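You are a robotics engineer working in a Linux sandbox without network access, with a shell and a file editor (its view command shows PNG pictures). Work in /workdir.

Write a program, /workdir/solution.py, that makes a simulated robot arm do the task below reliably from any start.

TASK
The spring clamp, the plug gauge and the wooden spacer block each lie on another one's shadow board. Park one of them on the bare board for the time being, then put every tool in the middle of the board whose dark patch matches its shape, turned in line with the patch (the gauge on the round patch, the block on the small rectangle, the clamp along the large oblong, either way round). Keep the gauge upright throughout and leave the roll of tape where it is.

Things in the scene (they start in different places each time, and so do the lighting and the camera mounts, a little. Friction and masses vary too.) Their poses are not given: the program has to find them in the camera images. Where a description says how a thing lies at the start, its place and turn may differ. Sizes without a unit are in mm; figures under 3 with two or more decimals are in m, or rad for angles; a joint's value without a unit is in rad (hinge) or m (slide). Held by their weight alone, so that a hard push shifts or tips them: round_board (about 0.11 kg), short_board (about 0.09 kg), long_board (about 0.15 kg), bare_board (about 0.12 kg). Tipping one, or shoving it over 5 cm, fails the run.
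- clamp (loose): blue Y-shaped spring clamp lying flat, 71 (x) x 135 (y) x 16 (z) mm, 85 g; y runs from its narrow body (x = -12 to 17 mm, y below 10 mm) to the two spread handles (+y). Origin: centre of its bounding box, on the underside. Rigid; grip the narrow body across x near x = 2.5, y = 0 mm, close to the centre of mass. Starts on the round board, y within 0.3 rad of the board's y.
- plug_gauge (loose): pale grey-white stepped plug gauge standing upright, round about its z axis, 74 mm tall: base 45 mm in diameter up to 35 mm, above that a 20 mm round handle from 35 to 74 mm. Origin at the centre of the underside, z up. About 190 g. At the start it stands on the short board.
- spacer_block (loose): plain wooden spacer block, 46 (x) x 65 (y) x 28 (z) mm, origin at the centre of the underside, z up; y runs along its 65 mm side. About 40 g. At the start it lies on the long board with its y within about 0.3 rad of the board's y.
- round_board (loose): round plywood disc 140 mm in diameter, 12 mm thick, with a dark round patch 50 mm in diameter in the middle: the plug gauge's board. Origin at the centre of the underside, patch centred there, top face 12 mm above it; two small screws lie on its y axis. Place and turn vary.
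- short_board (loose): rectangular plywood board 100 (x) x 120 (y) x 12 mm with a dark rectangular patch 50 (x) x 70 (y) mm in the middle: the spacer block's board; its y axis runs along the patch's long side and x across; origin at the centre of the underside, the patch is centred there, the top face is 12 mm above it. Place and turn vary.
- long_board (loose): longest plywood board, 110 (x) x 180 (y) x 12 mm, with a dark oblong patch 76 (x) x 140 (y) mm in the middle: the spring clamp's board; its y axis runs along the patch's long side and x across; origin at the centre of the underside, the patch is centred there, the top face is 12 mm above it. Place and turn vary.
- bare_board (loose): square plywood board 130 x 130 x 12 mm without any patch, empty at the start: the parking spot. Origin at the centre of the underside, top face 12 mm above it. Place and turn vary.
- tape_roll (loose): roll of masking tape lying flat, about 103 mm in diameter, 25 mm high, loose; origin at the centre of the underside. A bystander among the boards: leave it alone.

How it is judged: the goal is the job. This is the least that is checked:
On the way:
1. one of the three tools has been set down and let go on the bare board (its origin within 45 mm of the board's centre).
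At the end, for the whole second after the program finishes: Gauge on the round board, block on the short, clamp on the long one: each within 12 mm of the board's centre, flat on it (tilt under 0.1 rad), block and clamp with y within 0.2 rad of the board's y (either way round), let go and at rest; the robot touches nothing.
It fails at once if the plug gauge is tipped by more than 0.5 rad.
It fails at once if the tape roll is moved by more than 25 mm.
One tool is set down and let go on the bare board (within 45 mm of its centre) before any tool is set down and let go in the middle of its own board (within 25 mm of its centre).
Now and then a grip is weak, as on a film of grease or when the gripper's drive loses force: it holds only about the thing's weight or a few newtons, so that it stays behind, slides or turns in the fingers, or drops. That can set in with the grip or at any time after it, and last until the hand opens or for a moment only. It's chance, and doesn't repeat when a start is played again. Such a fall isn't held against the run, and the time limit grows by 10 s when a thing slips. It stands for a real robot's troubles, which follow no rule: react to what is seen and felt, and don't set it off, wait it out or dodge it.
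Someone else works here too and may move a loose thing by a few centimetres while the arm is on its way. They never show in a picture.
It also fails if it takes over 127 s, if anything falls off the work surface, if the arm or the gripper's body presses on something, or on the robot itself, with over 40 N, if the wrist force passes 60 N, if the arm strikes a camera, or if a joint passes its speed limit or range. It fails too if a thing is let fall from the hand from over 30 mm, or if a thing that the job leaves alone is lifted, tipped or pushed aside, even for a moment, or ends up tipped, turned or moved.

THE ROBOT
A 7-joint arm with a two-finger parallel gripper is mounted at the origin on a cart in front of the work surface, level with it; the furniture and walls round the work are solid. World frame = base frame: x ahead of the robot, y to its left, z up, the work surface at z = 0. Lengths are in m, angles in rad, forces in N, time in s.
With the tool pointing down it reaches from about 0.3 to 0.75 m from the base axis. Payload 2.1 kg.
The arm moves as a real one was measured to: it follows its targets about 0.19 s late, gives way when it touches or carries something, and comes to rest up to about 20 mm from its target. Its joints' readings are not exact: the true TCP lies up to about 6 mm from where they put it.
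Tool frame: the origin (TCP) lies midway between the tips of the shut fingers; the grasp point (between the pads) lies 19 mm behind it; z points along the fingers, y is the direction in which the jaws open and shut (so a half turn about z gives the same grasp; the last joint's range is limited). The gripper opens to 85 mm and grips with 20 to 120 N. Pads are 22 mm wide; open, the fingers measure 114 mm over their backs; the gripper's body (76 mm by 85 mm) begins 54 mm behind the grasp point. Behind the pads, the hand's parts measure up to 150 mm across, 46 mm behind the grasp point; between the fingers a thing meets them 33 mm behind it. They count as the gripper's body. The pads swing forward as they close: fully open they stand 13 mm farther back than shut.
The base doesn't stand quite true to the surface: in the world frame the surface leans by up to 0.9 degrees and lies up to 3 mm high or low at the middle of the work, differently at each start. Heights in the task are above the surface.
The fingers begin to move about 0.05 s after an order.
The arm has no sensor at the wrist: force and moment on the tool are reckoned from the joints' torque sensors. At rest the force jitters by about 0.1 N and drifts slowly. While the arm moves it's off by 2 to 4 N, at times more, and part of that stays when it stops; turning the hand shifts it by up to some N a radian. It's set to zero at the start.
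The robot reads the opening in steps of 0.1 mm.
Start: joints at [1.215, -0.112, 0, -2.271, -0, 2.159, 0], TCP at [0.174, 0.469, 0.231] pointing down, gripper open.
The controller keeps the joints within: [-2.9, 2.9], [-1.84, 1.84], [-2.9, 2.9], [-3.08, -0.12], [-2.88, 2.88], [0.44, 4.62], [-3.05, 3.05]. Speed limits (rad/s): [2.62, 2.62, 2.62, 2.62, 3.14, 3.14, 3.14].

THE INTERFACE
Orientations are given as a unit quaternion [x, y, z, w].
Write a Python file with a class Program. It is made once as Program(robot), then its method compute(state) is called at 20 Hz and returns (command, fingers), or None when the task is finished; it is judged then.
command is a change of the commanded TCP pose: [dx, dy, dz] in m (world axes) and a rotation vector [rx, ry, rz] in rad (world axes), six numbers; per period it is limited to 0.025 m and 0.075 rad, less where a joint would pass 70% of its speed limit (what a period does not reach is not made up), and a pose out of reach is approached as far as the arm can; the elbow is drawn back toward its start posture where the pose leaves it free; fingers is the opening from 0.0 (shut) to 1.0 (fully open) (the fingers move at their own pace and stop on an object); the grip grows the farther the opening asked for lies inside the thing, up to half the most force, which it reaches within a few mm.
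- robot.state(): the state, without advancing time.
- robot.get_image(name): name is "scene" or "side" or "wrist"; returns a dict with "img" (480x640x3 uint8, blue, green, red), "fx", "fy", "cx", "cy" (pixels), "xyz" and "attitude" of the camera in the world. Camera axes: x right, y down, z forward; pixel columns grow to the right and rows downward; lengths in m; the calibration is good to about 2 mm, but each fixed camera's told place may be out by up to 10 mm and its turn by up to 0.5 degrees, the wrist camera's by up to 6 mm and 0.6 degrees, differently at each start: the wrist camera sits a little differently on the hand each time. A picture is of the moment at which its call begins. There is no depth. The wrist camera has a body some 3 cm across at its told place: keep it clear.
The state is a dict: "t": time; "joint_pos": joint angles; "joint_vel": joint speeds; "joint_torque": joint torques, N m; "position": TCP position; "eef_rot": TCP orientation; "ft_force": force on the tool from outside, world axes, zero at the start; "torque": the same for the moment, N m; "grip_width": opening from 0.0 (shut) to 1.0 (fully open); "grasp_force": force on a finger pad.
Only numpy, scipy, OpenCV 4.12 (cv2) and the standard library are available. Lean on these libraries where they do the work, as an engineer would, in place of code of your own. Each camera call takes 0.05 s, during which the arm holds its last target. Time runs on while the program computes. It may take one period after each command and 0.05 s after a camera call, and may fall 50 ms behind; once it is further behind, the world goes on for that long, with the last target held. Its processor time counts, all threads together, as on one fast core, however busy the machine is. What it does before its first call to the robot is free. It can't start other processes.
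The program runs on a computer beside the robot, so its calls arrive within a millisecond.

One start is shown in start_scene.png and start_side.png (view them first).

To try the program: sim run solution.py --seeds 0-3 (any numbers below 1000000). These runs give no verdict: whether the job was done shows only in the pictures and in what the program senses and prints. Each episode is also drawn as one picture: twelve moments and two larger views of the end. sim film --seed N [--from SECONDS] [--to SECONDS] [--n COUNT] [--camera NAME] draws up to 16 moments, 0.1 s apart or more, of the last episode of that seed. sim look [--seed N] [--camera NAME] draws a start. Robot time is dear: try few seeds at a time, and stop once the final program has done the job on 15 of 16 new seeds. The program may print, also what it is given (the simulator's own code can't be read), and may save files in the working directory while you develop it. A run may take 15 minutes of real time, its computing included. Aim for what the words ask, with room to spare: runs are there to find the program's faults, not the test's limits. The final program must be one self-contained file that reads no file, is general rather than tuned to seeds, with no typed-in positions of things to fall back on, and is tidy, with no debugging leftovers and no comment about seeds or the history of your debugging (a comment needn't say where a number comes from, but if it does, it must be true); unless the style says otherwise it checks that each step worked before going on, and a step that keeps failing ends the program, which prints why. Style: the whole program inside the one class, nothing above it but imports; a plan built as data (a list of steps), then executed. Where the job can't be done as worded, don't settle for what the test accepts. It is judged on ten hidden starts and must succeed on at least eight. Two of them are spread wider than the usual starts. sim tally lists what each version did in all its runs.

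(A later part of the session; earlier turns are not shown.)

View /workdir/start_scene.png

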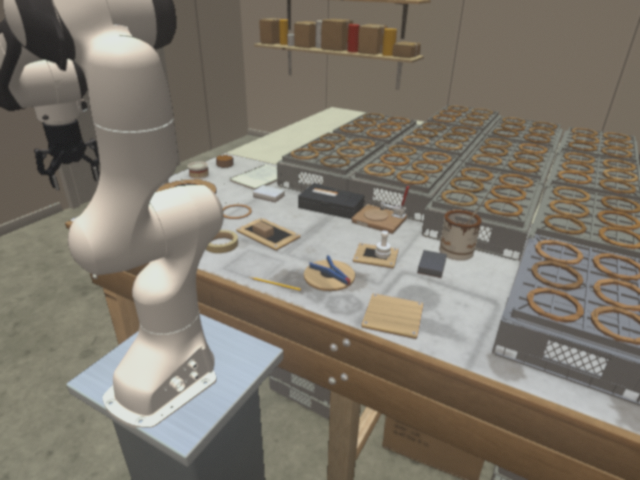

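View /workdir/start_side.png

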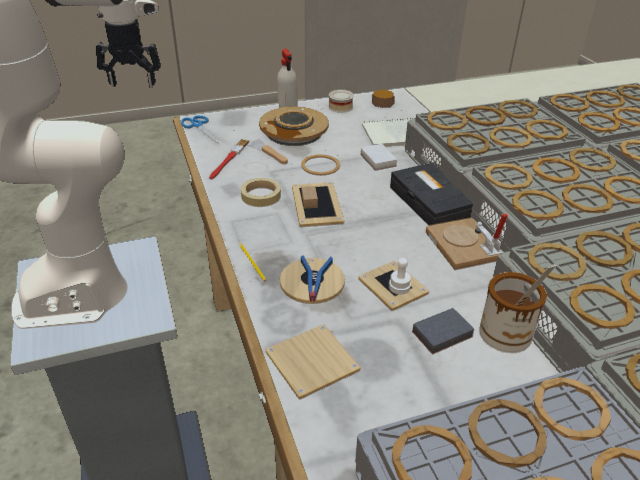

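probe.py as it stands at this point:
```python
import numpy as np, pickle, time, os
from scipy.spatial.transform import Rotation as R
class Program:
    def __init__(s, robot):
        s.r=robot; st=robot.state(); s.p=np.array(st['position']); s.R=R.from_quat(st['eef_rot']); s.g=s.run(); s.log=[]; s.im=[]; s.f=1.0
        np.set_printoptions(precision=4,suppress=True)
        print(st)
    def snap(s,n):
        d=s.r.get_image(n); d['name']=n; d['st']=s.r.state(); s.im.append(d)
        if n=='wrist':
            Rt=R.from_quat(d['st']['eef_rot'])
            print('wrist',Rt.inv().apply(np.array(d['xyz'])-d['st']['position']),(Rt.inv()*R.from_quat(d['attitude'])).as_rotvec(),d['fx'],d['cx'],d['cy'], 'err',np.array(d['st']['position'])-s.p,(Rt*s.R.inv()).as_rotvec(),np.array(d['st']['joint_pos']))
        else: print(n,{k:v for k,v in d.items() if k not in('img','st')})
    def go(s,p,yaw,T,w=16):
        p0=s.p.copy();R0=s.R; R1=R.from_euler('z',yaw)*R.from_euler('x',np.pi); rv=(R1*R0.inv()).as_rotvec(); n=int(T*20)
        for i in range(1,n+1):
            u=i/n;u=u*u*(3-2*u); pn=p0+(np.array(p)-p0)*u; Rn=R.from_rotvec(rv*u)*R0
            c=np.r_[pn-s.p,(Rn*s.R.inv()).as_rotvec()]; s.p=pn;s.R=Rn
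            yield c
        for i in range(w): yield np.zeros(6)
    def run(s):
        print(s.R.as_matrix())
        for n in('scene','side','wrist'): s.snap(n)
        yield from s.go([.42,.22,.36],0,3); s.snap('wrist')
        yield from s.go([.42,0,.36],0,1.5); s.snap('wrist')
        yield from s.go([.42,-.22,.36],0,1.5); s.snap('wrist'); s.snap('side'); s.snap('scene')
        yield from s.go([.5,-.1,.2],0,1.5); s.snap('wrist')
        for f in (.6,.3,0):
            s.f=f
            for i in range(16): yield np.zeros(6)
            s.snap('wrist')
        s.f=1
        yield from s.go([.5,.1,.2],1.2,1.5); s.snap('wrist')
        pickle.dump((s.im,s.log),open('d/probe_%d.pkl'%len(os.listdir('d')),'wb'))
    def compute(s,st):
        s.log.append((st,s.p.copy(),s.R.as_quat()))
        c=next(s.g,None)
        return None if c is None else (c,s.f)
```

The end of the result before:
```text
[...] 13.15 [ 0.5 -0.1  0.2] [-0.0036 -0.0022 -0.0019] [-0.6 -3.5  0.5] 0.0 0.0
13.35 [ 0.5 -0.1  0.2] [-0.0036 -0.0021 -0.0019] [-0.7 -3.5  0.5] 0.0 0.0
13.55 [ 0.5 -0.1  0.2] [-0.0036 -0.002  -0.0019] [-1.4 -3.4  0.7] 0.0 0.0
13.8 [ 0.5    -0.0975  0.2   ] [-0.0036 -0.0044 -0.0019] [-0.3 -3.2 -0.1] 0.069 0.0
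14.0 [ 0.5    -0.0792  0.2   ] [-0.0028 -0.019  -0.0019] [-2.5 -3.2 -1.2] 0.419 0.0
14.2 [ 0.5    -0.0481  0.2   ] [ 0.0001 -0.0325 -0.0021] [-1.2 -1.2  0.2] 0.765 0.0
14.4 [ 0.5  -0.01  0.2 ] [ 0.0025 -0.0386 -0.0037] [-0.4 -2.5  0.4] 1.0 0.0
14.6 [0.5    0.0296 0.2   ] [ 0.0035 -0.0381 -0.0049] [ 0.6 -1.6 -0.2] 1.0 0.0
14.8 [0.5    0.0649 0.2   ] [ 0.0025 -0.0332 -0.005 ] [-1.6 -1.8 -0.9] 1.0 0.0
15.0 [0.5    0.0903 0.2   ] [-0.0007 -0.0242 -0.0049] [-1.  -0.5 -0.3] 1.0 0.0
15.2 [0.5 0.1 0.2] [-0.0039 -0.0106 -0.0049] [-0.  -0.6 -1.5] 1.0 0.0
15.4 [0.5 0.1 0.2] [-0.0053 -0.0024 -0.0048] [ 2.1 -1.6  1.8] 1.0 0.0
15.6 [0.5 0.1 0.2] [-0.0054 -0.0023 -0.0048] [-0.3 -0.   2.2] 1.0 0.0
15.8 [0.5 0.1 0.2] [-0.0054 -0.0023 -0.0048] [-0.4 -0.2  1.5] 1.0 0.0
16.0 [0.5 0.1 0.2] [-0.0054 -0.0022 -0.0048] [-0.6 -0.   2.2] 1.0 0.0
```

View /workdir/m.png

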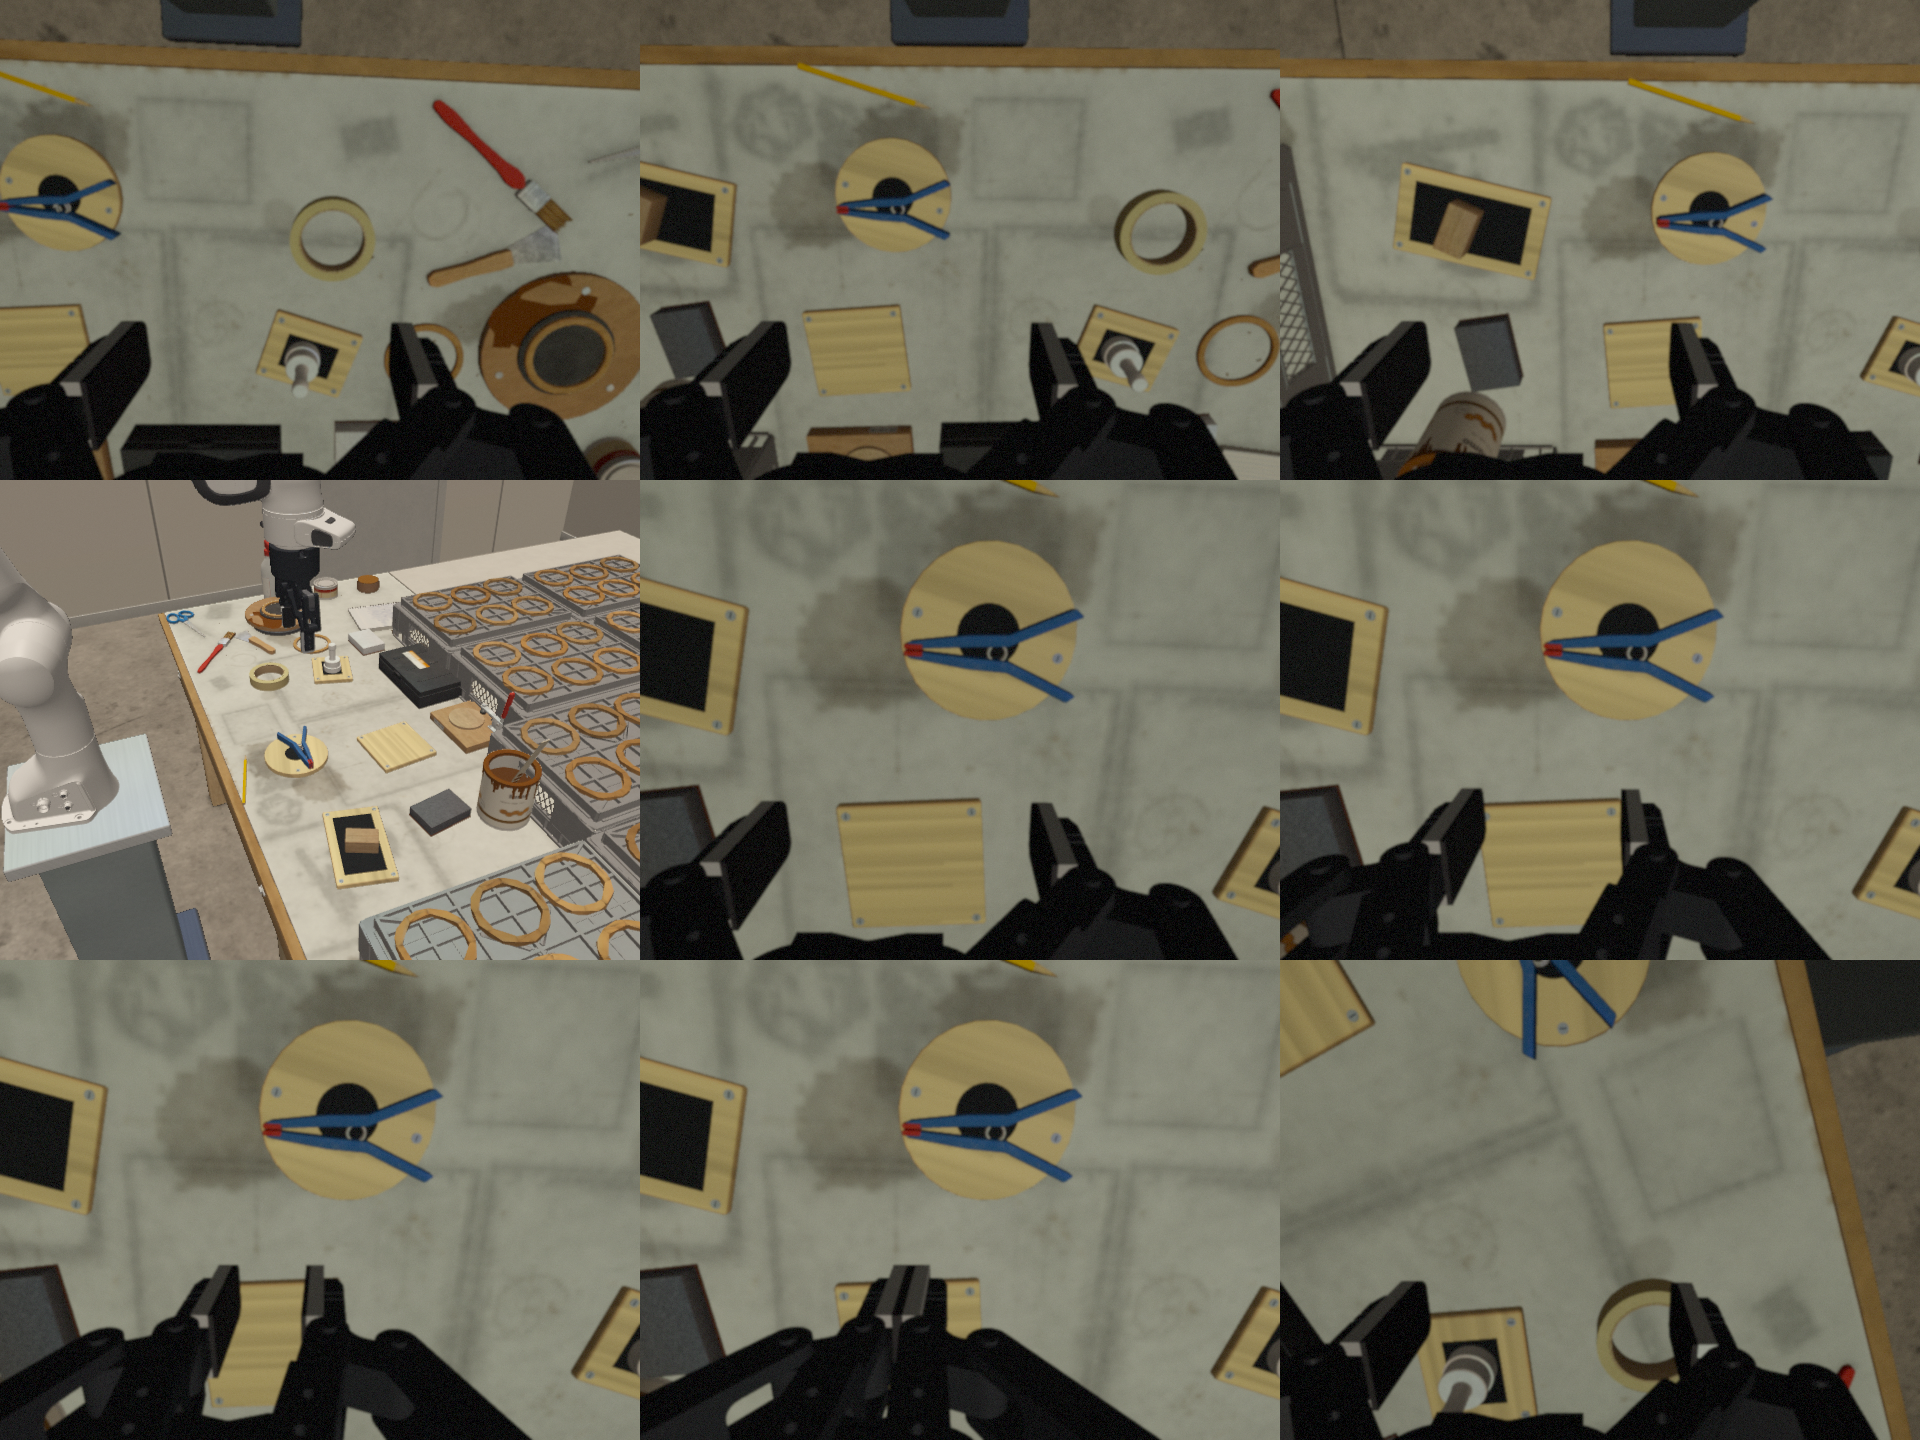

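```bash
cd /workdir; python3 - <<'E'
s=open('probe.py').read()
a=s.index("        print(s.R.as_matrix())"); b=s.index("        pickle.dump")
s=s[:a]+'''        for n in('side','wrist'): s.snap(n)
        yield from s.go([.49,.16,.44],0,2,10); s.snap('wrist')
        yield from s.go([.49,-.16,.44],0,1.5,10); s.snap('wrist')
        yield from s.go([.52,-.15,.2],0,1.3,10); s.snap('wrist')
        yield from s.go([.52,0,.2],1.3,1.3,10); s.snap('wrist')
        yield from s.go([.52,0,.2],-1.3,2.6,10); s.snap('wrist')
        yield from s.go([.55,.15,.2],0,1.3,10); s.snap('wrist')
        s.f=0
        yield from s.go([.55,.15,.2],0,.1,14); s.snap('wrist')
'''+s[b:]
s=s.replace("        print(st)\n","").replace("        else: print(n","        elif 0: print(n").replace("if n=='wrist':","if n=='wrist' and len(s.im)==2:")
open('probe.py','w').write(s)
E
sim run probe.py --seeds 3-7; python3 -c "
import cv2,numpy as np,pickle
rows=[]
for k in range(1,6):
  im,log=pickle.load(open(f'd/probe_{k}.pkl','rb'))
  rows.append(np.hstack([im[i]['img'] for i in (2,3,4,7)]))
cv2.imwrite('m.png',cv2.resize(np.vstack(rows),None,fx=.8,fy=.8,interpolation=cv2.INTER_AREA))"
```

View /workdir/m.png

```text
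seed 3: ran (15.55 s)
  peaks (forces smoothed over 0.04 s; joint_speed as a share of its limit): {'wrist_N': 1.34, 'joint_speed': 0.47}; upsets: ['bare_board was moved 25 mm at 7.7 s']
  printed:
    wrist [-0.0735 -0.0216 -0.1424] [-0.2328  0.2305 -1.5599] 414.4151282643803 324.2028107795427 239.102131180033 err [ 0. -0. -0.] [-0. -0.  0.] [ 1.215  -0.1076 -0.     -2.2713 -0.      2.1592  0.    ]
seed 4: ran (15.55 s)
  peaks (forces smoothed over 0.04 s; joint_speed as a share of its limit): {'wrist_N': 1.35, 'joint_speed': 0.47}
  printed:
    wrist [-0.0735 -0.0216 -0.1424] [-0.2328  0.2305 -1.5599] 414.4151282643803 324.2028107795427 239.102131180033 err [ 0. -0. -0.] [-0.  0. -0.] [ 1.215  -0.1075 -0.     -2.2713 -0.      2.1592  0.    ]
seed 5: ran (15.55 s)
  peaks (forces smoothed over 0.04 s; joint_speed as a share of its limit): {'wrist_N': 1.36, 'joint_speed': 0.47}
  printed:
    wrist [-0.0735 -0.0216 -0.1424] [-0.2328  0.2305 -1.5599] 414.4151282643803 324.2028107795427 239.102131180033 err [0. 0. 0.] [ 0. -0. -0.] [ 1.215  -0.1076  0.     -2.2713  0.      2.1592  0.    ]
seed 6: ran (15.55 s)
  peaks (forces smoothed over 0.04 s; joint_speed as a share of its limit): {'wrist_N': 1.36, 'joint_speed': 0.47}
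  printed:
    wrist [-0.0735 -0.0216 -0.1424] [-0.2328  0.2305 -1.5599] 414.4151282643803 324.2028107795427 239.102131180033 err [-0. -0. -0.] [-0.  0. -0.] [ 1.215  -0.1075 -0.     -2.2713  0.      2.1592  0.    ]
seed 7: ran (15.55 s)
  peaks (forces smoothed over 0.04 s; joint_speed as a share of its limit): {'wrist_N': 1.33, 'joint_speed': 0.47}
  printed:
    wrist [-0.0735 -0.0216 -0.1424] [-0.2328  0.2305 -1.5599] 414.4151282643803 324.2028107795427 239.102131180033 err [-0.  0. -0.] [ 0.  0. -0.] [ 1.215  -0.1076  0.     -2.2713  0.      2.1592  0.    ]
seed 3 drawn, picture: /workdir/pics/film_6_3.png
seed 4 drawn, picture: /workdir/pics/film_6_4.png
seed 5 drawn, picture: /workdir/pics/film_6_5.png
seed 6 drawn, picture: /workdir/pics/film_6_6.png
seed 7 drawn, picture: /workdir/pics/film_6_7.png
5 run
```

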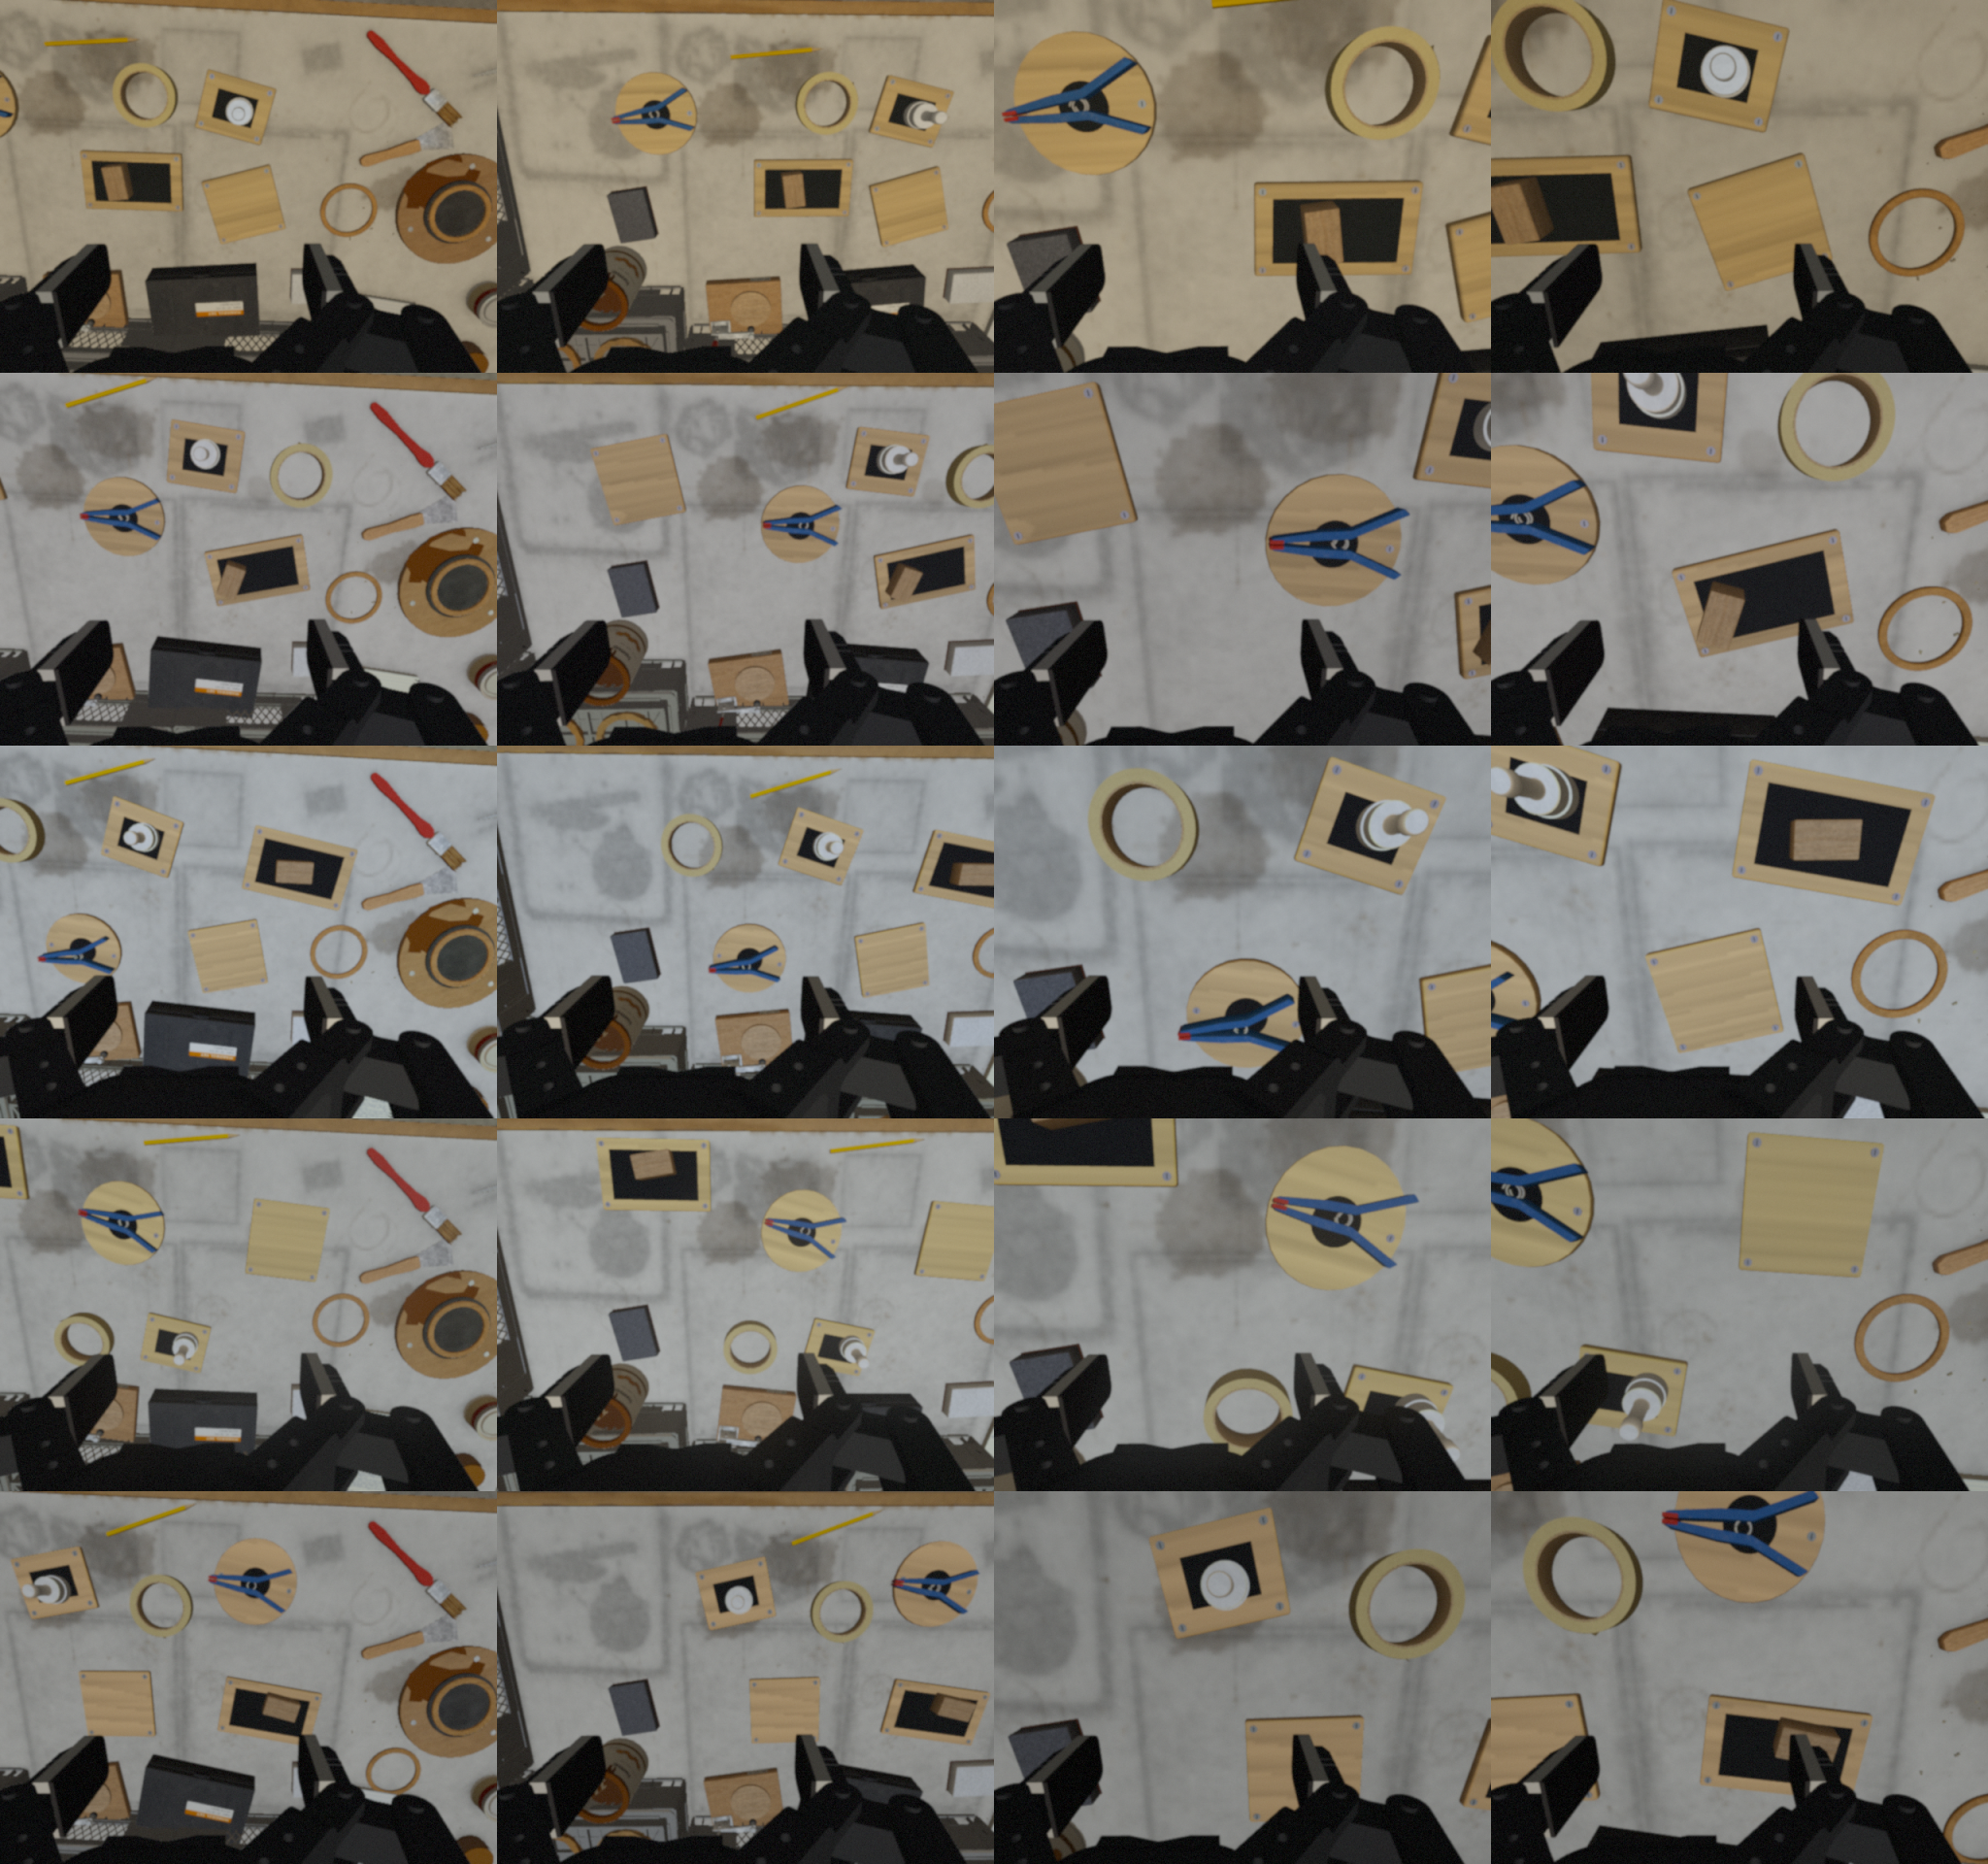

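```bash
cd /workdir; cat > u.py <<'E'
import cv2,numpy as np,pickle
from scipy.spatial.transform import Rotation as R
np.set_printoptions(precision=4,suppress=True,linewidth=200)
D=[pickle.load(open(f'd/probe_{k}.pkl','rb'))[0] for k in range(6)]
def K(d): return np.array([[d['fx'],0,d['cx']],[0,d['fy'],d['cy']],[0,0,1]])
def ortho(d,x0,y0,w,h,res,z):
    Rc=R.from_quat(d['attitude']).as_matrix()
    A=np.array([[0,res,x0-d['xyz'][0]],[res,0,y0-d['xyz'][1]],[0,0,z-d['xyz'][2]]])
    return cv2.warpPerspective(d['img'],K(d)@Rc.T@A,(w,h),flags=cv2.INTER_CUBIC|cv2.WARP_INVERSE_MAP)
def back(d,u,v,z):
    r=R.from_quat(d['attitude']).apply(np.linalg.solve(K(d),[u,v,1])); return d['xyz']+r*(z-d['xyz'][2])/r[2]
def crop(d,u,v,n=100,s=4):
    I=cv2.copyMakeBorder(d['img'],n,n,n,n,0)
    return cv2.resize(I[v:v+2*n,u:u+2*n],None,fx=s,fy=s,interpolation=cv2.INTER_CUBIC)
E
python3 -c "
from u import *
a=[crop(D[3][7],430,120,80),crop(D[2][7],300,310,80),crop(D[1][4],420,290,80)]
b=[crop(D[3][4],510,100,80),crop(D[1][7],300,90,80),crop(D[4][7],195,365,80)]
c=[crop(D[3][7],430,370,80),crop(D[3][8],265,350,80),crop(D[3][7],90,370,80)]
cv2.imwrite('m.png',np.vstack([np.hstack(a),np.hstack(b),np.hstack(c)]))
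cv2.imwrite('m2.png',np.vstack([np.hstack([ortho(D[k][i],.25,-.55,1100,650,.001,.012) for i in (2,3)]) for k in (3,4)]))
"
```

View /workdir/m.png

View /workdir/m2.png

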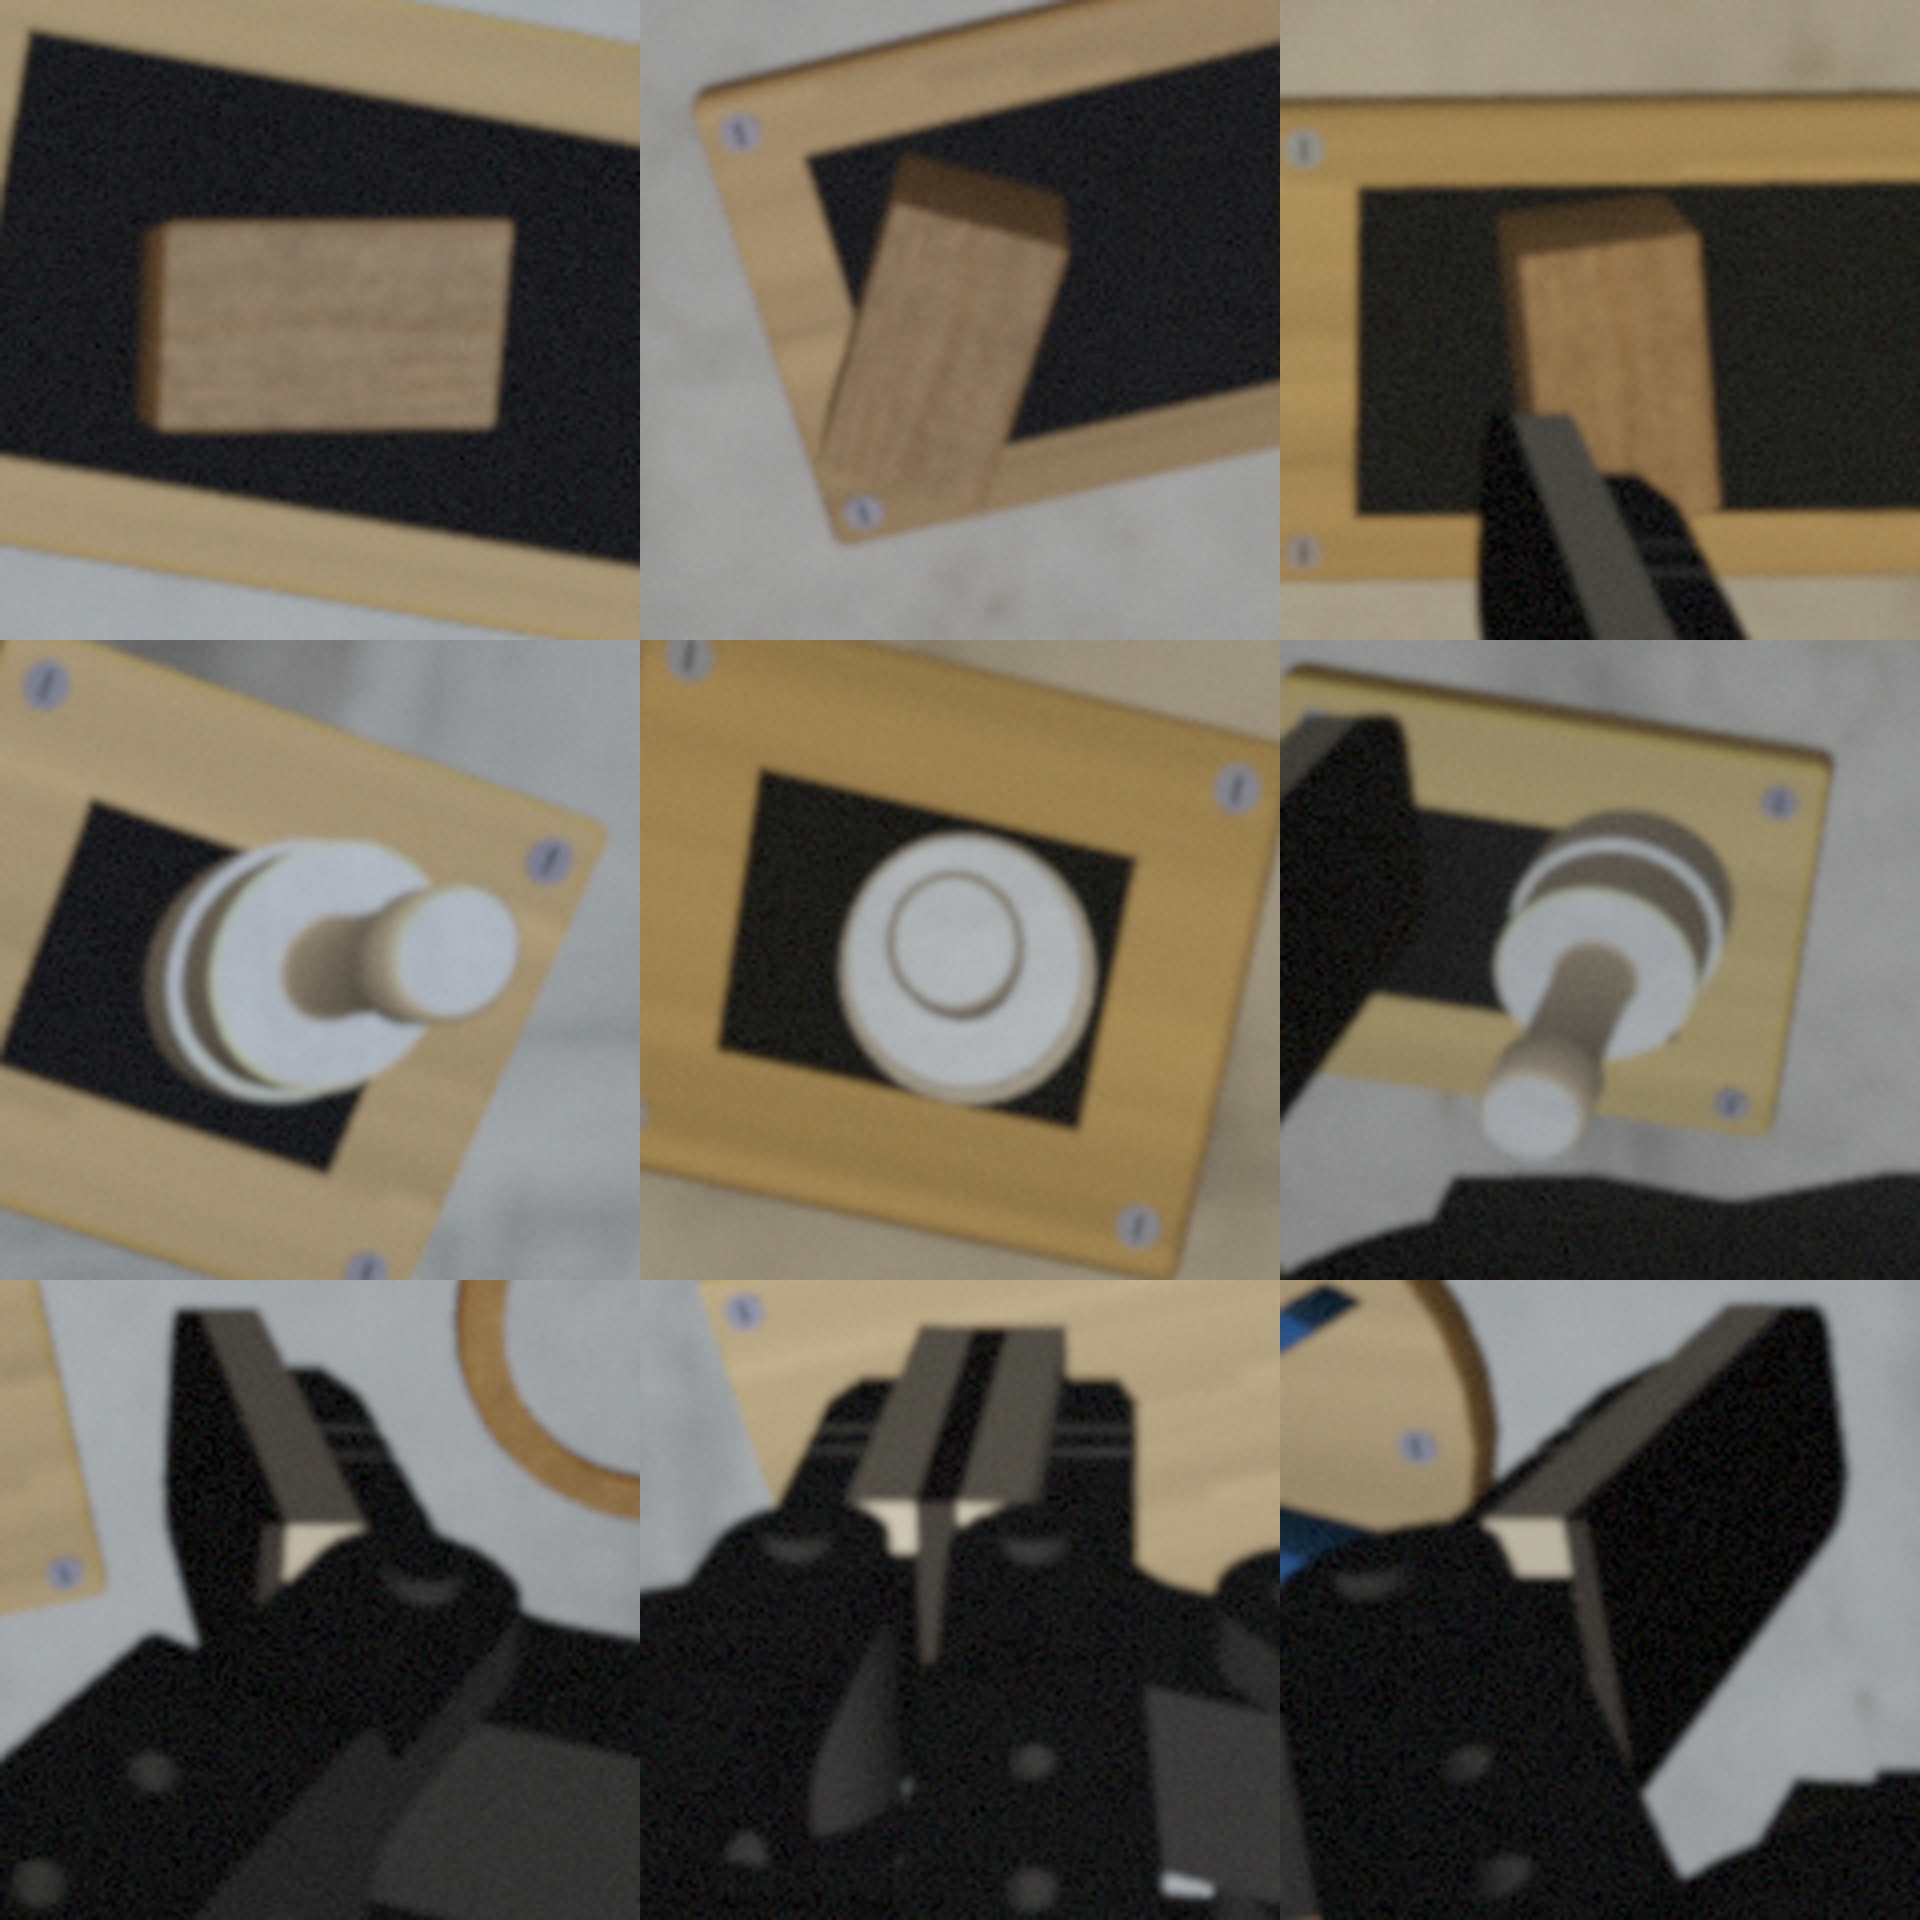

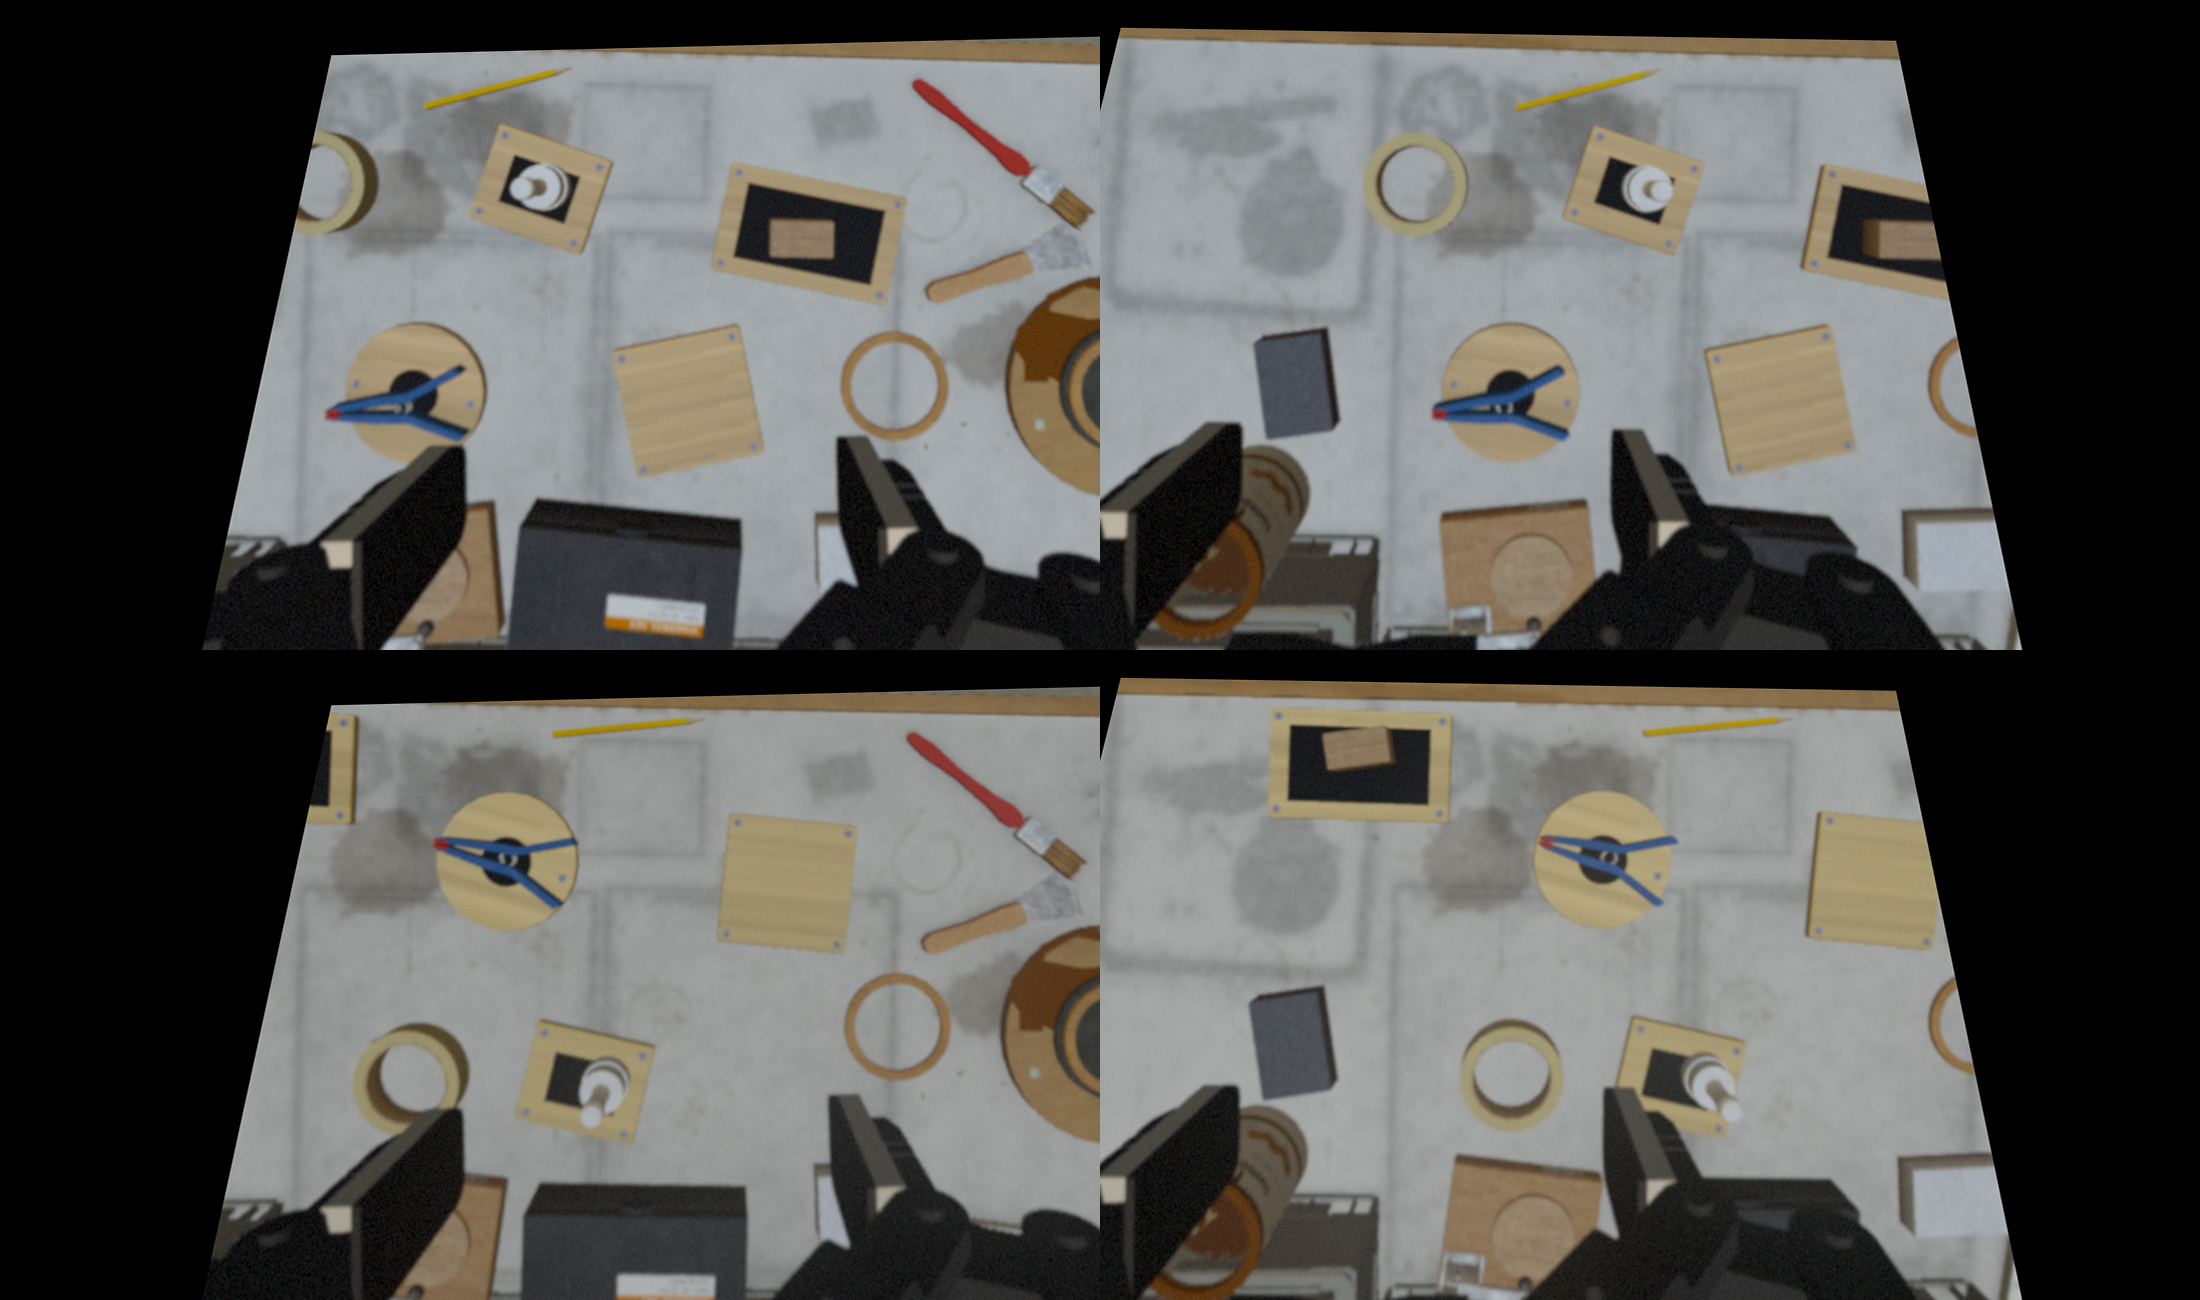

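```bash
cd /workdir; cat > v.py <<'E'
from u import *
def tile(d,u,v,z,n=.08,res=.00025):
    c=back(d,u,v,z); N=int(2*n/res)
    I=ortho(d,c[0]-n,c[1]-n,N,N,res,z); I=cv2.convertScaleAbs(I,alpha=1.3)
    for i in range(0,N,40):
        for j in range(0,N,40): cv2.circle(I,(i,j),1,(0,255,0),-1)
    return I
a=[tile(D[0][8],348,162,.028),tile(D[2][4],440,220,.028),tile(D[4][4],440,130,.028)]
b=[tile(D[3][7],430,120,.04),tile(D[2][7],300,310,.04),tile(D[1][7],300,90,.047)]
cv2.imwrite('m.png',np.vstack([np.hstack(a),np.hstack(b)]))
E
python3 v.py
```

View /workdir/m.png

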